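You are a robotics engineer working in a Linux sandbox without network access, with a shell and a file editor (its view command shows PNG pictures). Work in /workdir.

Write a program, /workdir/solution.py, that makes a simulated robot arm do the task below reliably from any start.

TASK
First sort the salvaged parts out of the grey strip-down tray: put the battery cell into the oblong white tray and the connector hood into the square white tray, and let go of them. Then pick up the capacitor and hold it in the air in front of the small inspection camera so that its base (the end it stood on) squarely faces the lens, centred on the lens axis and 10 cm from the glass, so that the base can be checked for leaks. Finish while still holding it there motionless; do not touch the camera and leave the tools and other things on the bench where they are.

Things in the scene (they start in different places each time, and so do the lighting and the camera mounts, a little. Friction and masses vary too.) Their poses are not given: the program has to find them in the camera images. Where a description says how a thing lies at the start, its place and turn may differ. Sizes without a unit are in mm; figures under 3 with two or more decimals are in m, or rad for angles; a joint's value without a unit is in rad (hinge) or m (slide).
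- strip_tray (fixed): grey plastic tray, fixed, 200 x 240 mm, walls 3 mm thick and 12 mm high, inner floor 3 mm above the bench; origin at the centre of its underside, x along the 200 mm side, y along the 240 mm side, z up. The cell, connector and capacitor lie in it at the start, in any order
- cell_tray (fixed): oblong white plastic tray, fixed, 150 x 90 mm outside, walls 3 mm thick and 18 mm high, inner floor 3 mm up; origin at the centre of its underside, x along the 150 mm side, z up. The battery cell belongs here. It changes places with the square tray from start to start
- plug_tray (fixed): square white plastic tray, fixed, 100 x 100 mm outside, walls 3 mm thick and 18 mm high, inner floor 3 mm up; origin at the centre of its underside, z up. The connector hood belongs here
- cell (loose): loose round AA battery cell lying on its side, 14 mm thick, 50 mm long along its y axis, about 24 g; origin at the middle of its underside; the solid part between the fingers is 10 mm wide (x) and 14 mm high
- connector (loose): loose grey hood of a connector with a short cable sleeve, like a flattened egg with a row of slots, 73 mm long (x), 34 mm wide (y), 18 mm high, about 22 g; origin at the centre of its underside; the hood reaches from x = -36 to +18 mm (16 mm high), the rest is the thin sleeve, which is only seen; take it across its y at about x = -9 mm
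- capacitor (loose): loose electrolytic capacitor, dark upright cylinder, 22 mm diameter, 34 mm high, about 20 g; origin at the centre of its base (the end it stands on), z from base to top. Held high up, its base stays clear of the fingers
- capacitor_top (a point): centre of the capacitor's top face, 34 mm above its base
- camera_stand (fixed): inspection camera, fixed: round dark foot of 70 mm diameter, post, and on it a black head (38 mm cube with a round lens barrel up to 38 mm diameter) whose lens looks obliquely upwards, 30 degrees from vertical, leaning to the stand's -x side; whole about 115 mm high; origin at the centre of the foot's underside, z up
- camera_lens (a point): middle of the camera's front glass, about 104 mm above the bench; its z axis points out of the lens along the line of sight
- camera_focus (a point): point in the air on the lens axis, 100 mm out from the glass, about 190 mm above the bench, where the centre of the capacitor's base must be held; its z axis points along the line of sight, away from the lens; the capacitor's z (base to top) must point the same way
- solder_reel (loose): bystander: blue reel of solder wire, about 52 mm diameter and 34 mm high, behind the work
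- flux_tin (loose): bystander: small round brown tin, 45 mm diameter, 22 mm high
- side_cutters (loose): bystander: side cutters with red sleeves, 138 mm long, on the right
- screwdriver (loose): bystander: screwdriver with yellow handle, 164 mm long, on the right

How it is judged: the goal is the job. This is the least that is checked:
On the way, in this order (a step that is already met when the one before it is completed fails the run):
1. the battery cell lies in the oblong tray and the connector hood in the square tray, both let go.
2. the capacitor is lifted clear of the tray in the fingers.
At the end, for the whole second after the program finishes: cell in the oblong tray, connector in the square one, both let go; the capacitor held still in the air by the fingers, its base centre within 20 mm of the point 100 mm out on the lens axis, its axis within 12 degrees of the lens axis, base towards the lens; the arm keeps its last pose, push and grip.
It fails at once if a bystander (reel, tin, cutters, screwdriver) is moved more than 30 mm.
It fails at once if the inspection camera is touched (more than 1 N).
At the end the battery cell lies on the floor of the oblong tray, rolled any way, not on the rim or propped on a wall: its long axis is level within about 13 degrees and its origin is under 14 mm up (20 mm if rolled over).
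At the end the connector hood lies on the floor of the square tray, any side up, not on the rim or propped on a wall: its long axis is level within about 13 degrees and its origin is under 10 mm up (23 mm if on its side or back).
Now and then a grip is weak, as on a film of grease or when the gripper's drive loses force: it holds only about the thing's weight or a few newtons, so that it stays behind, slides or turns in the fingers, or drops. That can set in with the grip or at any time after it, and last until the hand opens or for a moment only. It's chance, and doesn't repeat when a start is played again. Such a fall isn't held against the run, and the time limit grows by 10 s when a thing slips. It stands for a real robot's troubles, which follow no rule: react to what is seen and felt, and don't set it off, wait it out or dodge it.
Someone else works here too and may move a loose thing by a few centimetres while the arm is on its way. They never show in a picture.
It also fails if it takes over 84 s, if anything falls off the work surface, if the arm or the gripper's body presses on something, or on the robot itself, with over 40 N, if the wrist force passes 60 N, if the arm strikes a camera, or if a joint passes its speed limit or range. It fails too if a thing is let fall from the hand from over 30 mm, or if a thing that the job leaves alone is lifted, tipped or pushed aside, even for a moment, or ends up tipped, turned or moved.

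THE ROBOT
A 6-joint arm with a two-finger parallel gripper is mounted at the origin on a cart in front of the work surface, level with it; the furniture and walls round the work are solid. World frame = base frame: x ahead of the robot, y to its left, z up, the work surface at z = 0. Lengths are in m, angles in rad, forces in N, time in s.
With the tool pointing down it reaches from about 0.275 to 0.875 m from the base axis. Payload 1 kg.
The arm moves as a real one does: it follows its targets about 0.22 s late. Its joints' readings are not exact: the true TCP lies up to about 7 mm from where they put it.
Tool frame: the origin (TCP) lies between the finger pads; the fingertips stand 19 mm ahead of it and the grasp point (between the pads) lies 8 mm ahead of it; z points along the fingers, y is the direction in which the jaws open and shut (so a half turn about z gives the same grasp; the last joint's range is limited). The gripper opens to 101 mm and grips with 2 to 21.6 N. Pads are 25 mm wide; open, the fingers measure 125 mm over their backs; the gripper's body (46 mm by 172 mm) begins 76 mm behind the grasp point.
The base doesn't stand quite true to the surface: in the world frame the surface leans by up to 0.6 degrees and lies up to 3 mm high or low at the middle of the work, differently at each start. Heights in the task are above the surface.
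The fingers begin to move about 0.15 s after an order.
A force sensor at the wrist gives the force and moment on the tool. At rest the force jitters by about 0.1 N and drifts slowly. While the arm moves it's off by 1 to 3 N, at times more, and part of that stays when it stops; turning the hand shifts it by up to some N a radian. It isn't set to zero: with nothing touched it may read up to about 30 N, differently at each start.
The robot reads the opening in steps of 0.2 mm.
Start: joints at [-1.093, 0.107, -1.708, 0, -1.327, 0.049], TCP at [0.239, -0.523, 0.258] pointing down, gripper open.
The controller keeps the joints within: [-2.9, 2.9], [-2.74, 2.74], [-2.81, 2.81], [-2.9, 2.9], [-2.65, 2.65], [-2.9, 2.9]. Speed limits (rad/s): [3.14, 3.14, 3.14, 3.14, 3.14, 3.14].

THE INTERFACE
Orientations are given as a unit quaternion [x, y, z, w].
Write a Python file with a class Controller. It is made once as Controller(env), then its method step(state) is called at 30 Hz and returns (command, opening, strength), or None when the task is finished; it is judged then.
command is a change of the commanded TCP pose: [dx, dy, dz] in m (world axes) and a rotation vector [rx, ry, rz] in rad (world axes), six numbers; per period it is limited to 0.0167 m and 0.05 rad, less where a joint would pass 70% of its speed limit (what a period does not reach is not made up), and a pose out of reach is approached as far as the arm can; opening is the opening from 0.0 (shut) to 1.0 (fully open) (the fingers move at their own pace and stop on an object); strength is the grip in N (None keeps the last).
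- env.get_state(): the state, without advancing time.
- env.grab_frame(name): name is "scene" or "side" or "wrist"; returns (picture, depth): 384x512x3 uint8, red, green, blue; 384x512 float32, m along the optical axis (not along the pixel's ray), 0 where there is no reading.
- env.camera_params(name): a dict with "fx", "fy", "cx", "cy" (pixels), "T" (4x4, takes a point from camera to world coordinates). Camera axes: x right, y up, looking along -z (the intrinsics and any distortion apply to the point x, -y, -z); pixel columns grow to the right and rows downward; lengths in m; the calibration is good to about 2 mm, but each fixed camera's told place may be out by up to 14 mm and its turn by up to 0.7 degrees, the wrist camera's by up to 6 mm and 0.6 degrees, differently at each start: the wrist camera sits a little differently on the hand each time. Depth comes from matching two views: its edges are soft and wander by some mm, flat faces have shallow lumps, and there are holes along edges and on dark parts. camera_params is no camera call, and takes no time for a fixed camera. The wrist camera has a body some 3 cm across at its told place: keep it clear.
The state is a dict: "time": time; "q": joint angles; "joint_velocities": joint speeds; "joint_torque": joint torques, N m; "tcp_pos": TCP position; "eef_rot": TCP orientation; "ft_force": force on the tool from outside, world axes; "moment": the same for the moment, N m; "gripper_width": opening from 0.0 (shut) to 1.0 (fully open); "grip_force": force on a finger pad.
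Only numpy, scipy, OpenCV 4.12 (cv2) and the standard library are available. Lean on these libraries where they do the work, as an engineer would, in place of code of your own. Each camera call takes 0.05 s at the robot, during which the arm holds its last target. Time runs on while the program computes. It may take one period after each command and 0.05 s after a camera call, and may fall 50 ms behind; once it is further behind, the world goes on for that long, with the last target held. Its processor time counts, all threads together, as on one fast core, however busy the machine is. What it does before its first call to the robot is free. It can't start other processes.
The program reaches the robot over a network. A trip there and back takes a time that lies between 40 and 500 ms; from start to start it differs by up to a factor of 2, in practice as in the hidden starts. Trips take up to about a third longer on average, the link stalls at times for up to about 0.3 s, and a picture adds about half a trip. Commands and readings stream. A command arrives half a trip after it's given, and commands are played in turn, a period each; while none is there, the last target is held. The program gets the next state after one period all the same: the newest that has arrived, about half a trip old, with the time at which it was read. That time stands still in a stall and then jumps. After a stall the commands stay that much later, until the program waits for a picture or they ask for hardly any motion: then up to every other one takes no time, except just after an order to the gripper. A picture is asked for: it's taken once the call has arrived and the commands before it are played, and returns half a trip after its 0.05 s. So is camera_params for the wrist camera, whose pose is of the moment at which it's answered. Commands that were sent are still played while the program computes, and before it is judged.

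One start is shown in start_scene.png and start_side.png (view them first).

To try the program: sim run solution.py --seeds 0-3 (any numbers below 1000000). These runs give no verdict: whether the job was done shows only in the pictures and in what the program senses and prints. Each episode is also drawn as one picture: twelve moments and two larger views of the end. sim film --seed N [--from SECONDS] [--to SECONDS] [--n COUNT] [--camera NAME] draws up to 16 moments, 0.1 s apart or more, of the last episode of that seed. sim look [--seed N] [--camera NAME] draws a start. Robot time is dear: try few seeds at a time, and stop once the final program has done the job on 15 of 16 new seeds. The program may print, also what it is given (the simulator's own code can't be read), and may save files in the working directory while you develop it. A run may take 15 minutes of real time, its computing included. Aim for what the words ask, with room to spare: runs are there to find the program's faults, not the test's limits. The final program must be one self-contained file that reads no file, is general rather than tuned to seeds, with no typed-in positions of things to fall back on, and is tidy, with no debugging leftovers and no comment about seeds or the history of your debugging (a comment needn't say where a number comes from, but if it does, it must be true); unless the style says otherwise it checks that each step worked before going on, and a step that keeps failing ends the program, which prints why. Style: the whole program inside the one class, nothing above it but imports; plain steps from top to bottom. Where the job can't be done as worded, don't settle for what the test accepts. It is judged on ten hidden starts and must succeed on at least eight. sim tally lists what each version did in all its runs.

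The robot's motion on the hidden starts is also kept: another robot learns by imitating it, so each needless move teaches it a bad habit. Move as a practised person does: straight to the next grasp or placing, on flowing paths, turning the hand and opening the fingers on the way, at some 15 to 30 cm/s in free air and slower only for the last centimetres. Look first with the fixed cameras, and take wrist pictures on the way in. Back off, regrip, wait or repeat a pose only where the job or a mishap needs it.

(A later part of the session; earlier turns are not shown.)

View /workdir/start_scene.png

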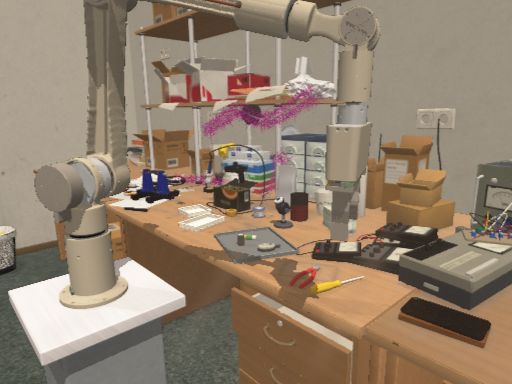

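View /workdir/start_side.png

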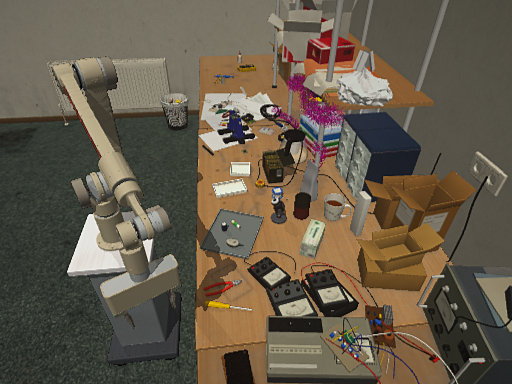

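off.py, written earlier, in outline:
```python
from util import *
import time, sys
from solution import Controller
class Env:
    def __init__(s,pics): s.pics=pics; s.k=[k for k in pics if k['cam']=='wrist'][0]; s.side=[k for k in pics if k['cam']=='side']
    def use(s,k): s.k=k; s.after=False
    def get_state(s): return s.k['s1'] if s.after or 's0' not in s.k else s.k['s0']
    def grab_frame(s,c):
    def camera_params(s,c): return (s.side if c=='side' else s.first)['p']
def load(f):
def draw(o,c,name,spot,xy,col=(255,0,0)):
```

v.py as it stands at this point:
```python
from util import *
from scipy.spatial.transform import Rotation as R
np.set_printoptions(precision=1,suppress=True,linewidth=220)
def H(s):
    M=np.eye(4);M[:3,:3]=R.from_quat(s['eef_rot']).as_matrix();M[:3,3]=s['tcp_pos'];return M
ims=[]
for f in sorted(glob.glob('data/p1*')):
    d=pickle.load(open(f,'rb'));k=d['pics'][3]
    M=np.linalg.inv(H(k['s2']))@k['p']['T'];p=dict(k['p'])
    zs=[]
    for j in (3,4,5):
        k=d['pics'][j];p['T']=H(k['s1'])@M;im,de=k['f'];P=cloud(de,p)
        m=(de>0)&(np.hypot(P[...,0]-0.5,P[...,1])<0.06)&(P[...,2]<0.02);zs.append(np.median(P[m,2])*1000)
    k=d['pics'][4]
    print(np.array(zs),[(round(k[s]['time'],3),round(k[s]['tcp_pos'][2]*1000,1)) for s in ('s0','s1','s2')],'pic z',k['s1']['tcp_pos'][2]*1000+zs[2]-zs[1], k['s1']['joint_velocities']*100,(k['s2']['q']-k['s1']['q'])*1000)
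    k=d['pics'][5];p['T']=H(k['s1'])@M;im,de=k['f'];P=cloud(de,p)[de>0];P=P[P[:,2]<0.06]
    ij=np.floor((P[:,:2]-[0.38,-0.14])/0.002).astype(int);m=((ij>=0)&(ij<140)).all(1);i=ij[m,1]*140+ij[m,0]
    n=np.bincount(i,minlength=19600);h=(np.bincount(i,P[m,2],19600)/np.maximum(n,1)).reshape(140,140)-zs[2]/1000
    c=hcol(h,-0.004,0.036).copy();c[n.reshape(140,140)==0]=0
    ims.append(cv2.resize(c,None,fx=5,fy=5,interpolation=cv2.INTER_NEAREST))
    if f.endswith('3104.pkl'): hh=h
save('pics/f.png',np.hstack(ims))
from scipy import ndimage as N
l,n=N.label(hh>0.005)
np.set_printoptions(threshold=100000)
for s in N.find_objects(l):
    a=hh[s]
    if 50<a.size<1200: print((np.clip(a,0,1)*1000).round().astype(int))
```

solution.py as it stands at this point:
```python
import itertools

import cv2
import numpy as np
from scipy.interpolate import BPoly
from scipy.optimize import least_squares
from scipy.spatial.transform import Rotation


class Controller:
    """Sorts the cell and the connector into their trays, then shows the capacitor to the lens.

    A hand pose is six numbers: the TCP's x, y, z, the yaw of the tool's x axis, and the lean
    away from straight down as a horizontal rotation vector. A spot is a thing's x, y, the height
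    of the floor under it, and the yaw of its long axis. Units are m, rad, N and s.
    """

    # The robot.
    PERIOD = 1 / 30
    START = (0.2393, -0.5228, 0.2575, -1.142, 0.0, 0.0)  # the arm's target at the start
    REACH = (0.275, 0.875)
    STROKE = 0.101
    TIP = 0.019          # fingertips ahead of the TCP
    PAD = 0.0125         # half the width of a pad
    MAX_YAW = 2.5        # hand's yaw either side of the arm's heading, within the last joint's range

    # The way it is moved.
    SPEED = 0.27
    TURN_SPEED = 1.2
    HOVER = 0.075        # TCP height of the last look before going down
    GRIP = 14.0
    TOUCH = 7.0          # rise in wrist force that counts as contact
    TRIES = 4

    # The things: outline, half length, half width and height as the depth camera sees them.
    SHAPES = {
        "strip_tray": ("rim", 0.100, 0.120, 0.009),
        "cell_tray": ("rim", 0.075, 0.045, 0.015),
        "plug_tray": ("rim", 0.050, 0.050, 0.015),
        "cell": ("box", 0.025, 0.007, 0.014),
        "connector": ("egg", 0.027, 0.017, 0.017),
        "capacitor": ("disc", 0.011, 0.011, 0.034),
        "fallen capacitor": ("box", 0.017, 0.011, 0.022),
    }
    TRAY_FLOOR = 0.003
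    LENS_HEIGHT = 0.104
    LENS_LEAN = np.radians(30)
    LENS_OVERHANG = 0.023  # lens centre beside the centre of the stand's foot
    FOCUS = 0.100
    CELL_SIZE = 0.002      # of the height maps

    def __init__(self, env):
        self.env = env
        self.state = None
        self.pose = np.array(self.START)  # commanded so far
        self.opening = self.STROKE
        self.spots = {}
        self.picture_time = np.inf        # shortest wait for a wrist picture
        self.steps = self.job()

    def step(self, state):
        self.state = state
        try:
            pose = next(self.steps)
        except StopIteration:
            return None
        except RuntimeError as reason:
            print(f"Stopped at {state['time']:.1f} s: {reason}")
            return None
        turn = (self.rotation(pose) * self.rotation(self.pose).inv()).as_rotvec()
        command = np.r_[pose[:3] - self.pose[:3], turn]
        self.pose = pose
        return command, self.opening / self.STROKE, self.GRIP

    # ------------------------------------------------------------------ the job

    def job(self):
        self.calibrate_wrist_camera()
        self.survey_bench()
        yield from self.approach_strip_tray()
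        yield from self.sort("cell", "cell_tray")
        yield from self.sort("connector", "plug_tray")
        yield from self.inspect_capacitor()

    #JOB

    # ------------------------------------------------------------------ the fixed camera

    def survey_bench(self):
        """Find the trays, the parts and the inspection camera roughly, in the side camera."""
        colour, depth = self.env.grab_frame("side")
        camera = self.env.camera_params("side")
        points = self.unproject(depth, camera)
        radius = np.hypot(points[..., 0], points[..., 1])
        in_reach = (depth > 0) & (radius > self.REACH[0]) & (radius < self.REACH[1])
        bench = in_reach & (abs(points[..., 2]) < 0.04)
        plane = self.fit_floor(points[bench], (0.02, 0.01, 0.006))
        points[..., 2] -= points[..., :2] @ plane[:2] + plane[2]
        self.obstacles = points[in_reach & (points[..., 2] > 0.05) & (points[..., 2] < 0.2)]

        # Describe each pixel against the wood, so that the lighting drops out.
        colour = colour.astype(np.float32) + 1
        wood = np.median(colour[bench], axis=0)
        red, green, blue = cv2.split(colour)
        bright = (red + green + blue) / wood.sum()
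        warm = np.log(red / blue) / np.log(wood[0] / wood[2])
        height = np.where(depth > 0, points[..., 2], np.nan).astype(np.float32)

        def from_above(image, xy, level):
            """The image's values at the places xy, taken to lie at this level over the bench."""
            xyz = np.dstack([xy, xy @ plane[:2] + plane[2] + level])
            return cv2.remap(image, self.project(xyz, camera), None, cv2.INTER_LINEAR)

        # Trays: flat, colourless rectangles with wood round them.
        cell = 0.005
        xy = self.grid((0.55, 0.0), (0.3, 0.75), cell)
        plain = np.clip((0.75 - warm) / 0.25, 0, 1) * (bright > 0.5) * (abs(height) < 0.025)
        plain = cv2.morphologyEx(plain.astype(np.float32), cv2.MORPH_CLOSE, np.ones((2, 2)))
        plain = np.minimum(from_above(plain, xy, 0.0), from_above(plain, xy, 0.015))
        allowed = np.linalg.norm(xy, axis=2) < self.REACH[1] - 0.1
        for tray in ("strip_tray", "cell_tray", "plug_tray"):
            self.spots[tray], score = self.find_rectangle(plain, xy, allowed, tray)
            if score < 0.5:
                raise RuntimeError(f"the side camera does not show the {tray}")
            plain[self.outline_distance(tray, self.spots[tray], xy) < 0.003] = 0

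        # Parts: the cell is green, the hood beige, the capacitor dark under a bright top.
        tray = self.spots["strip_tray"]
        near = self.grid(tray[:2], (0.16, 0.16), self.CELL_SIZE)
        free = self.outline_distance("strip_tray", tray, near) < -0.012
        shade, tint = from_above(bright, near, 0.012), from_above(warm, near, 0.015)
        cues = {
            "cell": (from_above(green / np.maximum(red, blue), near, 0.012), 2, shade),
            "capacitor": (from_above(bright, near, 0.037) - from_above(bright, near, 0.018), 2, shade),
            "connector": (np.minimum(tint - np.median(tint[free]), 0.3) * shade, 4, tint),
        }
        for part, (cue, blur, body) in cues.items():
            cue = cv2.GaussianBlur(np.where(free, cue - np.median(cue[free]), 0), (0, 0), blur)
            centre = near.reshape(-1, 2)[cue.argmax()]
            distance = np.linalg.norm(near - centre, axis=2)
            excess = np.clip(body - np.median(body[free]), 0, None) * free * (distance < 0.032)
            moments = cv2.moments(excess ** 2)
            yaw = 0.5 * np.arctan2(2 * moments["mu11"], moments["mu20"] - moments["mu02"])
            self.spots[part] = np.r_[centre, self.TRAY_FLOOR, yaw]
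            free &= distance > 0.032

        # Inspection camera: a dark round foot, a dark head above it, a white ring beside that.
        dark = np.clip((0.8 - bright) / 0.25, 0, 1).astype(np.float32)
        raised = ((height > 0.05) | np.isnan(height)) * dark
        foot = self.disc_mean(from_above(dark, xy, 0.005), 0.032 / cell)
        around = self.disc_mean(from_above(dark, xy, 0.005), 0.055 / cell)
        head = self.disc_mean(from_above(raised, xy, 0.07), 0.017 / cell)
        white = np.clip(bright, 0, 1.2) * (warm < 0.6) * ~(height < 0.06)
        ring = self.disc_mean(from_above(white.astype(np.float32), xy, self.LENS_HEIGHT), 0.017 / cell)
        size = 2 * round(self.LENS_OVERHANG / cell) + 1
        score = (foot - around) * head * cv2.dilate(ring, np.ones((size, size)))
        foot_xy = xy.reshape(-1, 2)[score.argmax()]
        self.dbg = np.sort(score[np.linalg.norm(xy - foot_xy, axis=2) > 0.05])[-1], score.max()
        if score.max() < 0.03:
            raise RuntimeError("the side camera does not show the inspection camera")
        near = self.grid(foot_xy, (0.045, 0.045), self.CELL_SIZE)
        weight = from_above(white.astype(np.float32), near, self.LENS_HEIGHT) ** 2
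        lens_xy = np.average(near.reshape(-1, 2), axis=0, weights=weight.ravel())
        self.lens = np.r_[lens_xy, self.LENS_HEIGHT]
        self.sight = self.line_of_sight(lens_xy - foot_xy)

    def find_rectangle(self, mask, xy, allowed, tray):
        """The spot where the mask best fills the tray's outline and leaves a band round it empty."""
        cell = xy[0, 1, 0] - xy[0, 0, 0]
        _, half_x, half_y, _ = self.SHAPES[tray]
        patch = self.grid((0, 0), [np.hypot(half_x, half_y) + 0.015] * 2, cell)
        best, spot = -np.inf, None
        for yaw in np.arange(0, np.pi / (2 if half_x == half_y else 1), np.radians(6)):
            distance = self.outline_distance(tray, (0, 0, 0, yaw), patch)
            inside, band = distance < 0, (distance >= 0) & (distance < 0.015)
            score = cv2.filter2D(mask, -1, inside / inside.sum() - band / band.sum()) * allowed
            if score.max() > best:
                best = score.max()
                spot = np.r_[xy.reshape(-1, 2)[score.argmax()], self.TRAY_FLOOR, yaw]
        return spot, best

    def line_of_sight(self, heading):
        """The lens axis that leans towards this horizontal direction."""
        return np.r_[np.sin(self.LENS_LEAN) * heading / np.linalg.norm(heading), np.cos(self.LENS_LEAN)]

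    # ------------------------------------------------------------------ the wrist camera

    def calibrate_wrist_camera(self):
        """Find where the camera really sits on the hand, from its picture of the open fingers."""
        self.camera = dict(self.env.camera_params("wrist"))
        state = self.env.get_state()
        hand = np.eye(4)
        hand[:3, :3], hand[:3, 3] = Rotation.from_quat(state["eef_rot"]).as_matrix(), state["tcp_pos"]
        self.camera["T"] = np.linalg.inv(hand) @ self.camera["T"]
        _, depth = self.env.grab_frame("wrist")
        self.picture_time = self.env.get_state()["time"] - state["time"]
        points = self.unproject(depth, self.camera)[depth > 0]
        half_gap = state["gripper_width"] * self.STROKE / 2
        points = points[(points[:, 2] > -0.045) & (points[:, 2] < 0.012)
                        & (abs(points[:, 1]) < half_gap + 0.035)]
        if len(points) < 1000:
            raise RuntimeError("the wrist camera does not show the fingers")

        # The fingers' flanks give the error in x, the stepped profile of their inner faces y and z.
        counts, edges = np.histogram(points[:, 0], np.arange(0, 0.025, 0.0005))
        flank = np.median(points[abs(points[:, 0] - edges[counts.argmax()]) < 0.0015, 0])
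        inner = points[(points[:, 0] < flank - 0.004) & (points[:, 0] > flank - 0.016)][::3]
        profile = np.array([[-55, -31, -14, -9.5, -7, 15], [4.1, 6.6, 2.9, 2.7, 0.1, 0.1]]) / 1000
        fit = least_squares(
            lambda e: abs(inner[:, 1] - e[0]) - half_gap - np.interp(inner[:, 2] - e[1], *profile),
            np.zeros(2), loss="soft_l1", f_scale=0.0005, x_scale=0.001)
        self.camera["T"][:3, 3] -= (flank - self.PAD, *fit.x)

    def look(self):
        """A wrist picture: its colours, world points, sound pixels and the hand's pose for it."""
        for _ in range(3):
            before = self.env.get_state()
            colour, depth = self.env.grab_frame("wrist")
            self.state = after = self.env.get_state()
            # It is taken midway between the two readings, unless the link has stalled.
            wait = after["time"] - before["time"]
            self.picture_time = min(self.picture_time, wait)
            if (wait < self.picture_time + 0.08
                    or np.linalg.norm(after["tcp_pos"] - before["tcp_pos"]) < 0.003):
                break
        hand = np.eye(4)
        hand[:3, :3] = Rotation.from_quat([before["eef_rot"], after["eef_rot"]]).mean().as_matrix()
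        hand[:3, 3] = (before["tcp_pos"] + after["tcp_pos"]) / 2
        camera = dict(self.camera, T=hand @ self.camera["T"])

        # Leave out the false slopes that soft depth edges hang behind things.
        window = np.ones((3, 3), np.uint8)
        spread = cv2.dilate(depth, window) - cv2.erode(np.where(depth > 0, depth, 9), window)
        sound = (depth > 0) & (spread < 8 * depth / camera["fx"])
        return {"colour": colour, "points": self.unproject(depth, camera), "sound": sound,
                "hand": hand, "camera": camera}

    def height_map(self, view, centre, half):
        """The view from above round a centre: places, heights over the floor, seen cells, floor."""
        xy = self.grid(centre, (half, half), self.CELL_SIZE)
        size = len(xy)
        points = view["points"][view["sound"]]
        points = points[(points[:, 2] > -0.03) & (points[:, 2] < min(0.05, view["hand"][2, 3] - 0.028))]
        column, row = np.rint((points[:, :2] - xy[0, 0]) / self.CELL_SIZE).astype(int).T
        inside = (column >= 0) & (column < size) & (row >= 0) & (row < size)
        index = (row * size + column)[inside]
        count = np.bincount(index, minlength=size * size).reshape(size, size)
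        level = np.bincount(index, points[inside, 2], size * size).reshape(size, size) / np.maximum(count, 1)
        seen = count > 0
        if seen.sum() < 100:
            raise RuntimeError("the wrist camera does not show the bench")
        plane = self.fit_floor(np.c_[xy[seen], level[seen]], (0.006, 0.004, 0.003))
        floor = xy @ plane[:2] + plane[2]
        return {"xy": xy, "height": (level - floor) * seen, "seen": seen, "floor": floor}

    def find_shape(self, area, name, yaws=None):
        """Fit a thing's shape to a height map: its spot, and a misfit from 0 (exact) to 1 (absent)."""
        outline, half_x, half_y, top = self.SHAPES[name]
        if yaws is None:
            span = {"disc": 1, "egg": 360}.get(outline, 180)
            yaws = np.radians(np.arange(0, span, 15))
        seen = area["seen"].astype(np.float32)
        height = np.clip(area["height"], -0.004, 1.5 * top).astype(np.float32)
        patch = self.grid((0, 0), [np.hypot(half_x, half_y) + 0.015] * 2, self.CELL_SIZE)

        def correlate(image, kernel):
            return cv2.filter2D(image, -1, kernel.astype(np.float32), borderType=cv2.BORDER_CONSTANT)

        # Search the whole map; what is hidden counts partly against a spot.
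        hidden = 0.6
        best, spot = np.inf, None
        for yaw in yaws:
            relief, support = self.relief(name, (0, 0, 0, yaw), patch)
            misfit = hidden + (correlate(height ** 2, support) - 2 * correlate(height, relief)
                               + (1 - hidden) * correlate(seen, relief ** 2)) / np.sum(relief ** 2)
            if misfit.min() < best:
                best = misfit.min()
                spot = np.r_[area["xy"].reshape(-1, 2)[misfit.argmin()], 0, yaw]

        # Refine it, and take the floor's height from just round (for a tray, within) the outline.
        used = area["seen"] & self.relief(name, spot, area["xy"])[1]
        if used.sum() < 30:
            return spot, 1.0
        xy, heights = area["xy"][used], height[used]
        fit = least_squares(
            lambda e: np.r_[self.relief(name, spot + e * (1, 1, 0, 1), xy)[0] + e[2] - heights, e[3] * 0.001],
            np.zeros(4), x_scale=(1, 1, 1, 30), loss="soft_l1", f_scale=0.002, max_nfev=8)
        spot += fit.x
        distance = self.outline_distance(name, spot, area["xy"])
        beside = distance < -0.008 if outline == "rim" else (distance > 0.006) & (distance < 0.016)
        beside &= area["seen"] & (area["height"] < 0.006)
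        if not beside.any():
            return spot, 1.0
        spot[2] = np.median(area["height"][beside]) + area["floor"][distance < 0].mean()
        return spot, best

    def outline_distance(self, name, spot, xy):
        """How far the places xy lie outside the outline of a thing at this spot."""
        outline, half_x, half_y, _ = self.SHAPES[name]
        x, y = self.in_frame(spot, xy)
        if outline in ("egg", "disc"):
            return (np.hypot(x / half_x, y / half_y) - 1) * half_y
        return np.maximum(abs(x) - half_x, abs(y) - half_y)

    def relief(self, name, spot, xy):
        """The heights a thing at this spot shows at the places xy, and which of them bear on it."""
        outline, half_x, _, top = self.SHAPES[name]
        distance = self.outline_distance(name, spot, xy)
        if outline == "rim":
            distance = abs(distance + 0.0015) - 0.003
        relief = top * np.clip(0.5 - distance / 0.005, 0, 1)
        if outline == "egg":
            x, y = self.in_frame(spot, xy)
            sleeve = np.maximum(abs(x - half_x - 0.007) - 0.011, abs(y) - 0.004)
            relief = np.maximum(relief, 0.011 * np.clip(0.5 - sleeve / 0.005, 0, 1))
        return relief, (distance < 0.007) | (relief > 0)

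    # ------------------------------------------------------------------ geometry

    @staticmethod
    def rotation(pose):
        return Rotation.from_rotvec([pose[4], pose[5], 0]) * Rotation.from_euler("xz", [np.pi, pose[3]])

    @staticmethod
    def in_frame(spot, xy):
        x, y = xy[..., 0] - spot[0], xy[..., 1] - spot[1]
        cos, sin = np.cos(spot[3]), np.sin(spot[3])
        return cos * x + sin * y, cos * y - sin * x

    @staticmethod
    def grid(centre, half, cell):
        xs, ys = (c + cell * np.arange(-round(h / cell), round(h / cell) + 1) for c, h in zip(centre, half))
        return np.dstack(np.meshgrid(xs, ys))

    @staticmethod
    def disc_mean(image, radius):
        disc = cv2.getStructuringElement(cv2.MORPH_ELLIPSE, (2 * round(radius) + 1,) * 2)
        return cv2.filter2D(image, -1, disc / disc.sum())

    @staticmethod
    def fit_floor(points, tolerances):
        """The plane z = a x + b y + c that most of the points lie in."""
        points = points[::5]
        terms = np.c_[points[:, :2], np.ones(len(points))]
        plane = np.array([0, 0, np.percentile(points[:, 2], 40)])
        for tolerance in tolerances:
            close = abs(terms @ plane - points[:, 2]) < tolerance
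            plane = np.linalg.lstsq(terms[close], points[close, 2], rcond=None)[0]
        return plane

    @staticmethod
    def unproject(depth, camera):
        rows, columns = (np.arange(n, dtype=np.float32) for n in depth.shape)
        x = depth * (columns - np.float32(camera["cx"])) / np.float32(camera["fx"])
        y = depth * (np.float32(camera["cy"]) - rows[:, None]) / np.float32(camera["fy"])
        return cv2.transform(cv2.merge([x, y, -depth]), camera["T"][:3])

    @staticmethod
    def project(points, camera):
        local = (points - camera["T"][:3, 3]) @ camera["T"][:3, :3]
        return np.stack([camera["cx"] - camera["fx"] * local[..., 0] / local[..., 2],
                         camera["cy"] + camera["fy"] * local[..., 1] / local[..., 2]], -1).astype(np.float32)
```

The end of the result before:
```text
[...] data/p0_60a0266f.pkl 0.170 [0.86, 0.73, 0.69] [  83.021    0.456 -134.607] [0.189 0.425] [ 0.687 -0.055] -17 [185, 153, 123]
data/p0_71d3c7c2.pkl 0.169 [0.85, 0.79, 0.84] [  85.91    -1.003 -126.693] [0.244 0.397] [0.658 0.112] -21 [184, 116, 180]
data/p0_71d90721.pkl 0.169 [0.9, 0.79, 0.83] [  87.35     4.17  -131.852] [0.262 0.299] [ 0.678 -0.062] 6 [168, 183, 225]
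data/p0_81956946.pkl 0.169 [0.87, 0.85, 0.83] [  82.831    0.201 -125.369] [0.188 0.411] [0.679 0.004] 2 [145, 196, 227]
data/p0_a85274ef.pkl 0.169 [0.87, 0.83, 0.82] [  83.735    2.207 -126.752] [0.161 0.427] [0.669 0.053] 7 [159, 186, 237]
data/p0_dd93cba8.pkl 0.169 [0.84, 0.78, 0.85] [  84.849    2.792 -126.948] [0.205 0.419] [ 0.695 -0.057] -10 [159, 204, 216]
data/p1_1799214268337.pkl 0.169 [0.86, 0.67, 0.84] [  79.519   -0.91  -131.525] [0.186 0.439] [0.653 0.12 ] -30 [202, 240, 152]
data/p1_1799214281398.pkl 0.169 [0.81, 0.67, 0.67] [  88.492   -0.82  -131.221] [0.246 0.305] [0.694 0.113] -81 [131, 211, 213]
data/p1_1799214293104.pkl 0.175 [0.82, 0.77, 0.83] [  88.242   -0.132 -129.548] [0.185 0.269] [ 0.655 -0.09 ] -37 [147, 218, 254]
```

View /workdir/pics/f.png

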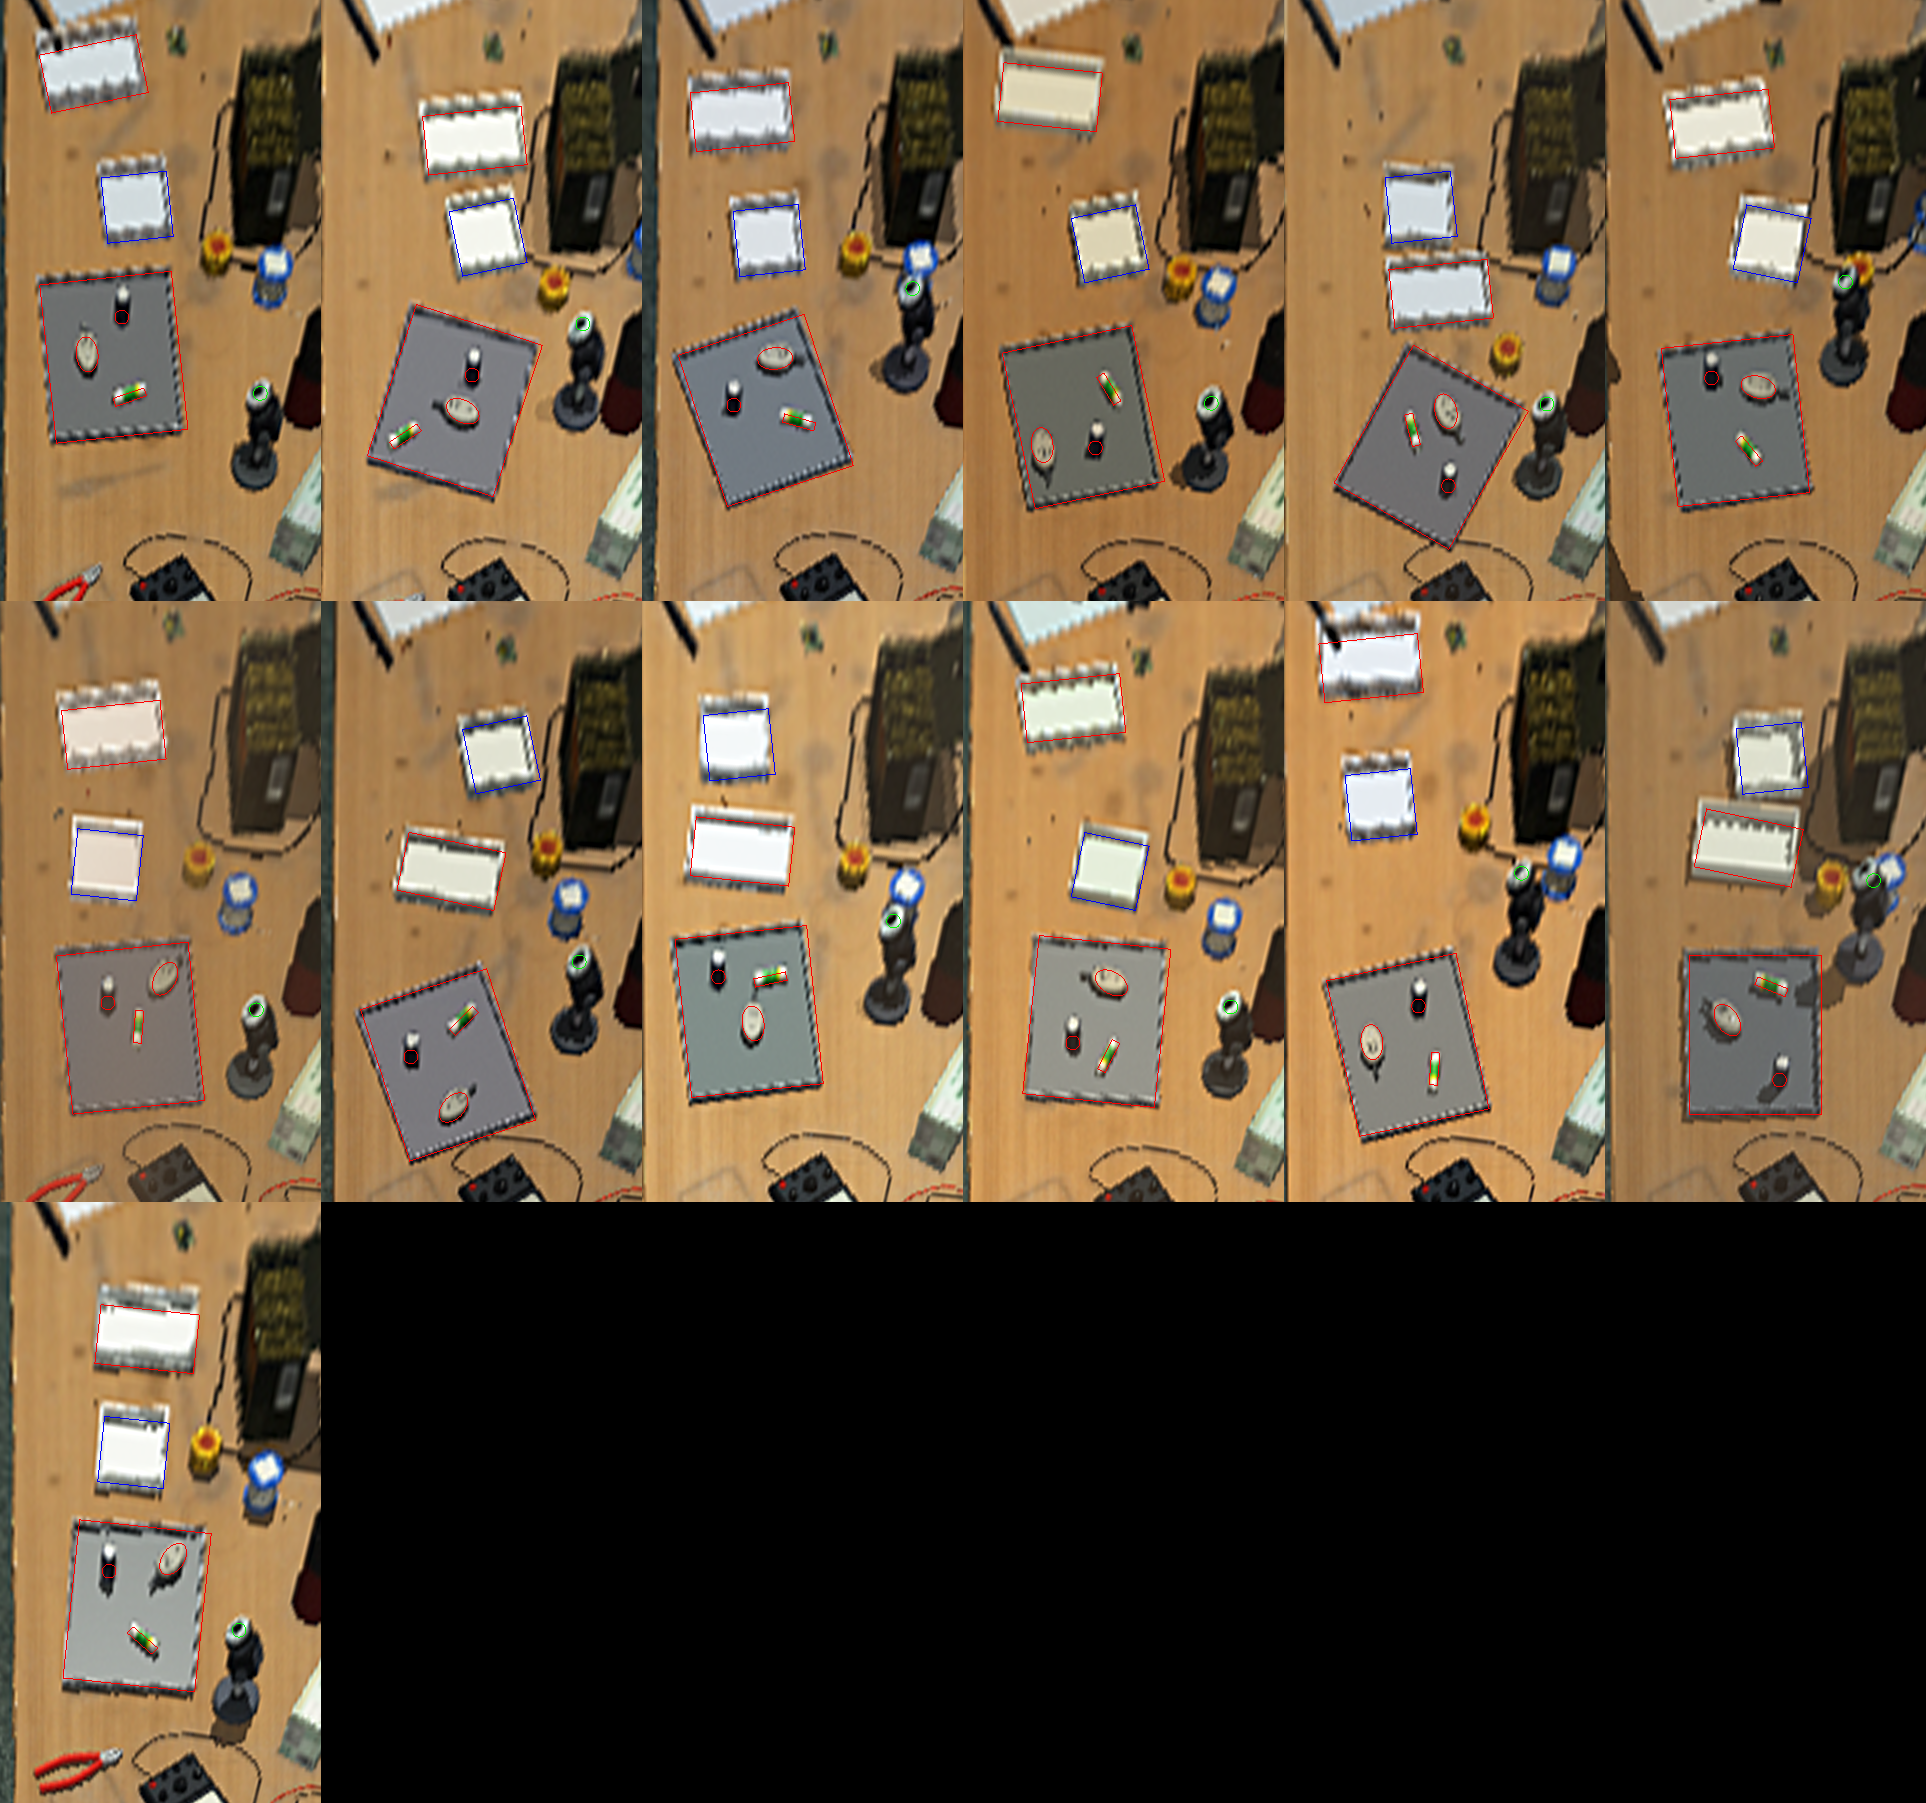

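```bash
cd /workdir; cat > v.py <<'E'
from off import *
C=[]
for f in sorted(glob.glob('data/p*'))[2:]:
    d,e,c=load(f);c.survey_bench()
    (im,de),p=e.side['f'],e.side['p'];P=cloud(de,p);z=np.median(P[(de>0)&(np.hypot(P[...,0]-.5,P[...,1]-.1)<.15),2])
    u,v=proj(c.lens+[0,0,z],p).round().astype(int);sl=np.s_[v-12:v+26,u-12:u+16]
    h=hcol(P[...,2]-z,-0.02,0.14).copy();h[de==0]=0
    C.append(np.vstack([cv2.resize(x[sl],None,fx=10,fy=10,interpolation=cv2.INTER_NEAREST) for x in (im,h)]))
save('pics/s.png',np.hstack([C[i] for i in (0,3,4,6,8,9,10)]))
E
python3 v.py
```

View /workdir/pics/s.png

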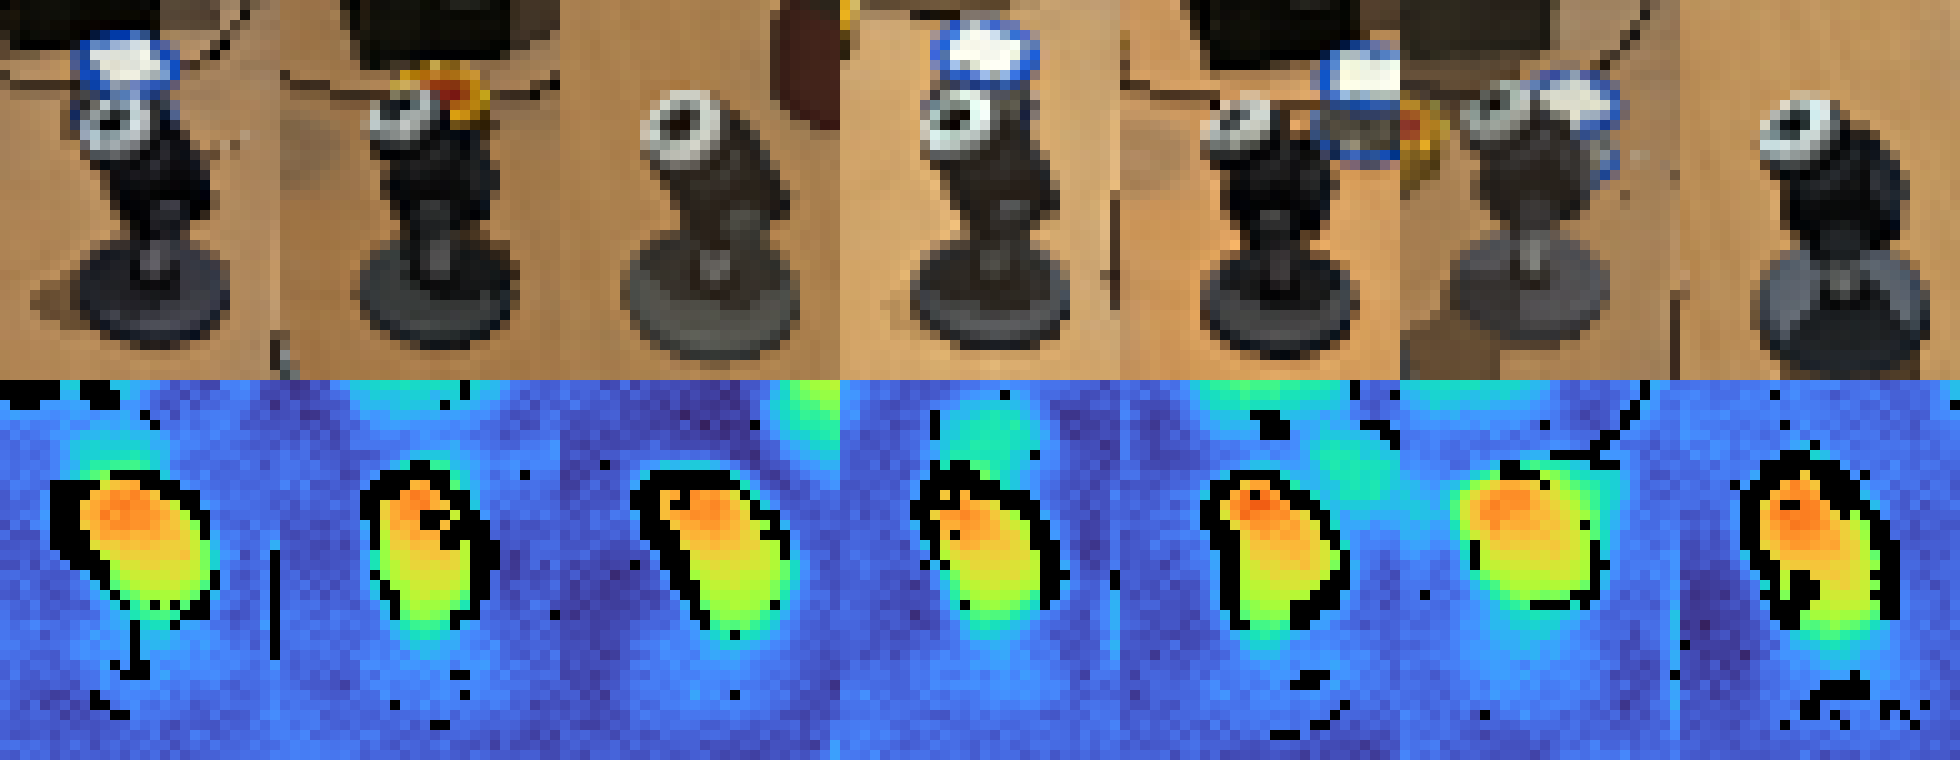

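```bash
cd /workdir; python3 - <<'E'
s=open('solution.py').read()
a=s.index("        # Inspection camera: a dark round foot");b=s.index("    def find_rectangle")
s=s[:a]+'''        # Inspection camera: a flat dark disc with a dark head above it...
        dark = np.clip((1.0 - bright) / 0.25, 0, 1)
        foot = dark * np.clip((0.8 - warm) / 0.2, 0, 1) * ~(height > 0.04)
        head = dark * ~(height < 0.045) * ~(height > 0.115)

        def stand_score(places, cell):
            disc = from_above(foot, places, 0.005)
            return ((self.disc_mean(disc, 0.034 / cell) - self.disc_mean(disc, 0.05 / cell))
                    * self.disc_mean(from_above(head, places, 0.07), 0.015 / cell))

        score = stand_score(xy, cell) * (np.linalg.norm(xy, axis=2) < self.REACH[1])
        self.dbg = np.sort(score[np.linalg.norm(xy - xy.reshape(-1, 2)[score.argmax()], axis=2) > 0.05])[-1], score.max()
        if score.max() < 0.2:
            raise RuntimeError("the side camera does not show the inspection camera")
        near = self.grid(xy.reshape(-1, 2)[score.argmax()], (0.06, 0.06), self.CELL_SIZE)
        foot_xy = near.reshape(-1, 2)[stand_score(near, self.CELL_SIZE).argmax()]

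        # ...that leans towards the white ring round the dark glass.
        white = from_above(np.minimum(bright, 1.2) * (warm < 0.65) * ~(height < 0.045), near, self.LENS_HEIGHT)
        glass = from_above(np.minimum(bright, 1.2), near, self.LENS_HEIGHT)
        ring = self.disc_mean(white, 8) - 0.5 * self.disc_mean(glass, 2)
        ring[abs(np.linalg.norm(near - foot_xy, axis=2) - self.LENS_OVERHANG) > 0.008] = -np.inf
        lens_xy = near.reshape(-1, 2)[ring.argmax()]
        self.lens = np.r_[lens_xy, self.LENS_HEIGHT]
        self.sight = self.line_of_sight(lens_xy - foot_xy)
        self.dbg += (np.linalg.norm(lens_xy - foot_xy),)

'''+s[b:]
open('solution.py','w').write(s)
E
python3 off.py 'data/p*'
cat > v.py <<'E'
from off import *
A=[]
for f in sorted(glob.glob('data/p1*')):
    d,e,c=load(f);c.survey_bench()
    print({k:v for k,v in c.spots.items()})
    for j,names in ((3,['strip_tray','cell','connector','capacitor','fallen capacitor']),(4,['cell','connector','capacitor']),(5,['strip_tray','cell','connector','capacitor','fallen capacitor']),(6,['cell_tray','plug_tray','cell','connector','capacitor'])):
        e.use(d['pics'][j]);t=time.process_time();v=c.look();t1=time.process_time()
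        ar=c.height_map(v,v['hand'][:2,3],0.16);t2=time.process_time()
        o=hcol(ar['height'],-0.004,0.036).copy();o[~ar['seen']]=0;o=cv2.resize(o,None,fx=3,fy=3,interpolation=0);xy=cv2.resize(ar['xy'],None,fx=3,fy=3)
        print(j,'look %.3f map %.3f'%(t1-t,t2-t1))
        for n in names:
            t=time.process_time();sp,m=c.find_shape(ar,n);print('   ',n,sp*[1000,1000,1000,57.3],round(float(m),2),'%.3f'%(time.process_time()-t))
            if m<0.45: draw(o,c,n,sp,xy,(255,255,255))
        A.append(o[::-1])
save('pics/f.png',np.vstack([np.hstack(A[i:i+4]) for i in range(0,len(A),4)]))
E
python3 v.py
```

View /workdir/pics/f.png

```text
data/p0_2aa26941.pkl 0.180 [0.85, 0.69, 0.84] [  82.077    5.774 -123.505] [0.114 0.389 0.02 ] [ 0.682 -0.04 ] -6 [193, 281, 280]
data/p0_2cefd0ba.pkl 0.177 [0.84, 0.78, 0.83] [  83.746   -2.254 -125.749] [0.191 0.426 0.021] [0.685 0.054] -17 [245, 154, 143]
data/p0_4998a07a.pkl 0.176 [0.83, 0.69, 0.86] [  83.437   -1.327 -123.429] [0.196 0.401 0.024] [0.693 0.103] 5 [162, 174, 243]
data/p0_547a2a3d.pkl 0.174 [0.84, 0.79, 0.82] [  79.376    1.658 -122.877] [0.178 0.402 0.023] [ 0.663 -0.053] 15 [173, 227, 148]
data/p0_60a0266f.pkl 0.173 [0.86, 0.73, 0.69] [  83.021    0.456 -134.607] [0.183 0.406 0.022] [ 0.683 -0.051] -10 [180, 147, 120]
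data/p0_71d3c7c2.pkl 0.171 [0.85, 0.79, 0.84] [  85.91    -1.003 -126.693] [0.177 0.397 0.023] [0.655 0.121] -20 [189, 117, 179]
data/p0_71d90721.pkl 0.173 [0.9, 0.79, 0.83] [  87.35     4.17  -131.852] [0.112 0.388 0.02 ] [ 0.677 -0.057] 6 [165, 178, 222]
data/p0_81956946.pkl 0.174 [0.87, 0.85, 0.83] [  82.831    0.201 -125.369] [0.188 0.412 0.022] [0.678 0.006] 5 [144, 197, 227]
data/p0_a85274ef.pkl 0.175 [0.87, 0.83, 0.82] [  83.735    2.207 -126.752] [0.219 0.408 0.024] [0.666 0.056] 5 [156, 184, 234]
data/p0_dd93cba8.pkl 0.176 [0.84, 0.78, 0.85] [  84.849    2.792 -126.948] [0.171 0.403 0.02 ] [ 0.693 -0.053] -6 [156, 199, 212]
data/p1_1799214268337.pkl 0.176 [0.86, 0.67, 0.84] [  79.519   -0.91  -131.525] [0.17  0.403 0.021] [0.65  0.123] -17 [203, 239, 151]
data/p1_1799214281398.pkl 0.177 [0.81, 0.67, 0.67] [  88.492   -0.82  -131.221] [0.278 0.382 0.021] [0.682 0.126] -17 [125, 207, 218]
data/p1_1799214293104.pkl 0.178 [0.82, 0.77, 0.83] [  88.242   -0.132 -129.548] [0.181 0.402 0.023] [ 0.653 -0.086] -15 [143, 214, 249]
{'strip_tray': array([ 0.505, -0.015,  0.003,  0.209]), 'cell_tray': array([0.45 , 0.55 , 0.003, 0.105]), 'plug_tray': array([0.465, 0.345, 0.003, 0.105]), 'cell': array([ 0.545, -0.051,  0.003,  1.491]), 'capacitor': array([0.521, 0.043, 0.003, 1.252]), 'connector': array([ 0.451, -0.011,  0.003, -1.476])}
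3 look 0.004 map 0.011
    strip_tray [505.8   -15.24    1.513  12.729] 0.53 0.107
    cell [545.445 -63.321   1.04   83.969] 0.1 0.051
    connector [452.374 -21.812   1.55  278.975] 0.07 0.103
    capacitor [524.148  37.787   1.855  -0.   ] 0.1 0.008
    fallen capacitor [452.28  -24.635   1.468  -1.445] 0.28 0.048
4 look 0.002 map 0.010
    cell [545.625 -62.984   2.218  85.113] 0.11 0.051
    connector [452.554 -20.584   2.956 103.18 ] 0.16 0.100
    capacitor [524.35   39.006   3.169  -0.001] 0.09 0.007
5 look 0.002 map 0.009
    strip_tray [507.263 -15.567   1.639  12.977] 0.51 0.101
    cell [546.323 -62.846   1.215  84.3  ] 0.13 0.051
    connector [452.843 -21.334   1.907 277.807] 0.15 0.103
    capacitor [524.873  38.731   2.138  -0.001] 0.08 0.007
    fallen capacitor [452.773 -23.05    1.841   0.24 ] 0.2 0.047
6 look 0.001 map 0.008
    cell_tray [631.523 470.97    0.    105.008] 1.0 0.066
    plug_tray [467.846 344.249   5.327   3.073] 0.41 0.063
    cell [417.896 312.624   2.619  94.379] 0.44 0.052
    connector [614.13  294.329   1.618   6.272] 0.37 0.101
    capacitor [620.296 300.159   1.652  -0.002] 0.45 0.008
{'strip_tray': array([0.545, 0.   , 0.003, 0.   ]), 'cell_tray': array([0.535, 0.28 , 0.003, 2.932]), 'plug_tray': array([0.57 , 0.415, 0.003, 0.105]), 'cell': array([ 0.569,  0.072,  0.003, -0.383]), 'capacitor': array([ 0.581, -0.068,  0.003,  0.469]), 'connector': array([ 0.503,  0.022,  0.003, -0.98 ])}
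3 look 0.002 map 0.009
    strip_tray [534.427  -2.674  -0.422  -0.003] 0.22 0.101
    cell [563.109  64.486  -1.172 161.375] 0.07 0.052
    connector [494.251  13.063  -0.542 136.73 ] 0.06 0.101
    capacitor [574.825 -78.1     0.492  -0.   ] 0.1 0.007
    fallen capacitor [490.213  15.243  -0.46   99.062] 0.3 0.048
4 look 0.001 map 0.009
    cell [562.462  65.761  -2.097 160.04 ] 0.1 0.051
    connector [494.372  13.258  -1.412 135.488] 0.06 0.102
    capacitor [574.284 -78.234  -0.449  -0.001] 0.08 0.007
5 look 0.002 map 0.010
    strip_tray [535.494  -1.603  -0.151  -0.045] 0.31 0.101
    cell [563.557  65.949  -0.885 158.529] 0.11 0.051
    connector [495.181  13.978  -0.263 136.771] 0.06 0.106
    capacitor [575.057 -77.895   0.709  -0.   ] 0.08 0.007
    fallen capacitor [498.235   8.726  -0.16  -10.476] 0.3 0.049
6 look 0.002 map 0.009
    cell_tray [561.74  431.264  -1.807  91.827] 0.54 0.073
    plug_tray [567.488 406.776  -1.536   1.654] 0.41 0.068
    cell [455.523 285.545  -2.425  80.151] 0.47 0.054
    connector [598.068 463.778  -2.163 190.803] 0.59 0.105
    capacitor [648.318 211.13   -1.84   -0.   ] 0.58 0.007
{'strip_tray': array([0.525, 0.045, 0.003, 3.037]), 'cell_tray': array([0.54 , 0.445, 0.003, 3.037]), 'plug_tray': array([0.52 , 0.275, 0.003, 1.466]), 'cell': array([ 0.533, -0.007,  0.003, -0.711]), 'capacitor': array([0.483, 0.097, 0.003, 1.141]), 'connector': array([0.579, 0.115, 0.003, 0.95 ])}
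3 look 0.002 map 0.009
    strip_tray [392.509  42.392   1.592  -0.136] 0.66 0.098
    cell [521.056 -15.453   1.465 142.575] 0.15 0.050
    connector [562.235  97.392   1.728 225.899] 0.05 0.100
    capacitor [468.25   87.886   2.019   0.   ] 0.12 0.007
    fallen capacitor [565.335 102.959   1.806  14.481] 0.29 0.047
4 look 0.001 map 0.009
    cell [521.233 -15.271   1.436 143.019] 0.14 0.050
    connector [561.942  97.086   1.704 226.462] 0.05 0.102
    capacitor [468.675  88.292   2.188   0.   ] 0.1 0.007
5 look 0.001 map 0.009
    strip_tray [341.781  43.549  -0.387  15.724] 0.63 0.098
    cell [521.764 -15.449   1.654 143.154] 0.13 0.050
    connector [563.117  97.279   1.968 226.535] 0.05 0.099
    capacitor [468.818  89.139   2.093  -0.001] 0.12 0.007
    fallen capacitor [559.583  90.757   2.012  13.826] 0.28 0.047
6 look 0.001 map 0.009
    cell_tray [501.265 477.96    4.645  85.907] 0.6 0.070
    plug_tray [506.658 265.33    4.413  -5.274] 0.59 0.063
    cell [474.784 215.44    1.877 174.771] 0.45 0.050
    connector [619.962 256.834   1.549 322.172] 0.33 0.101
    capacitor [624.899 251.774   4.77   -0.002] 0.45 0.007
```

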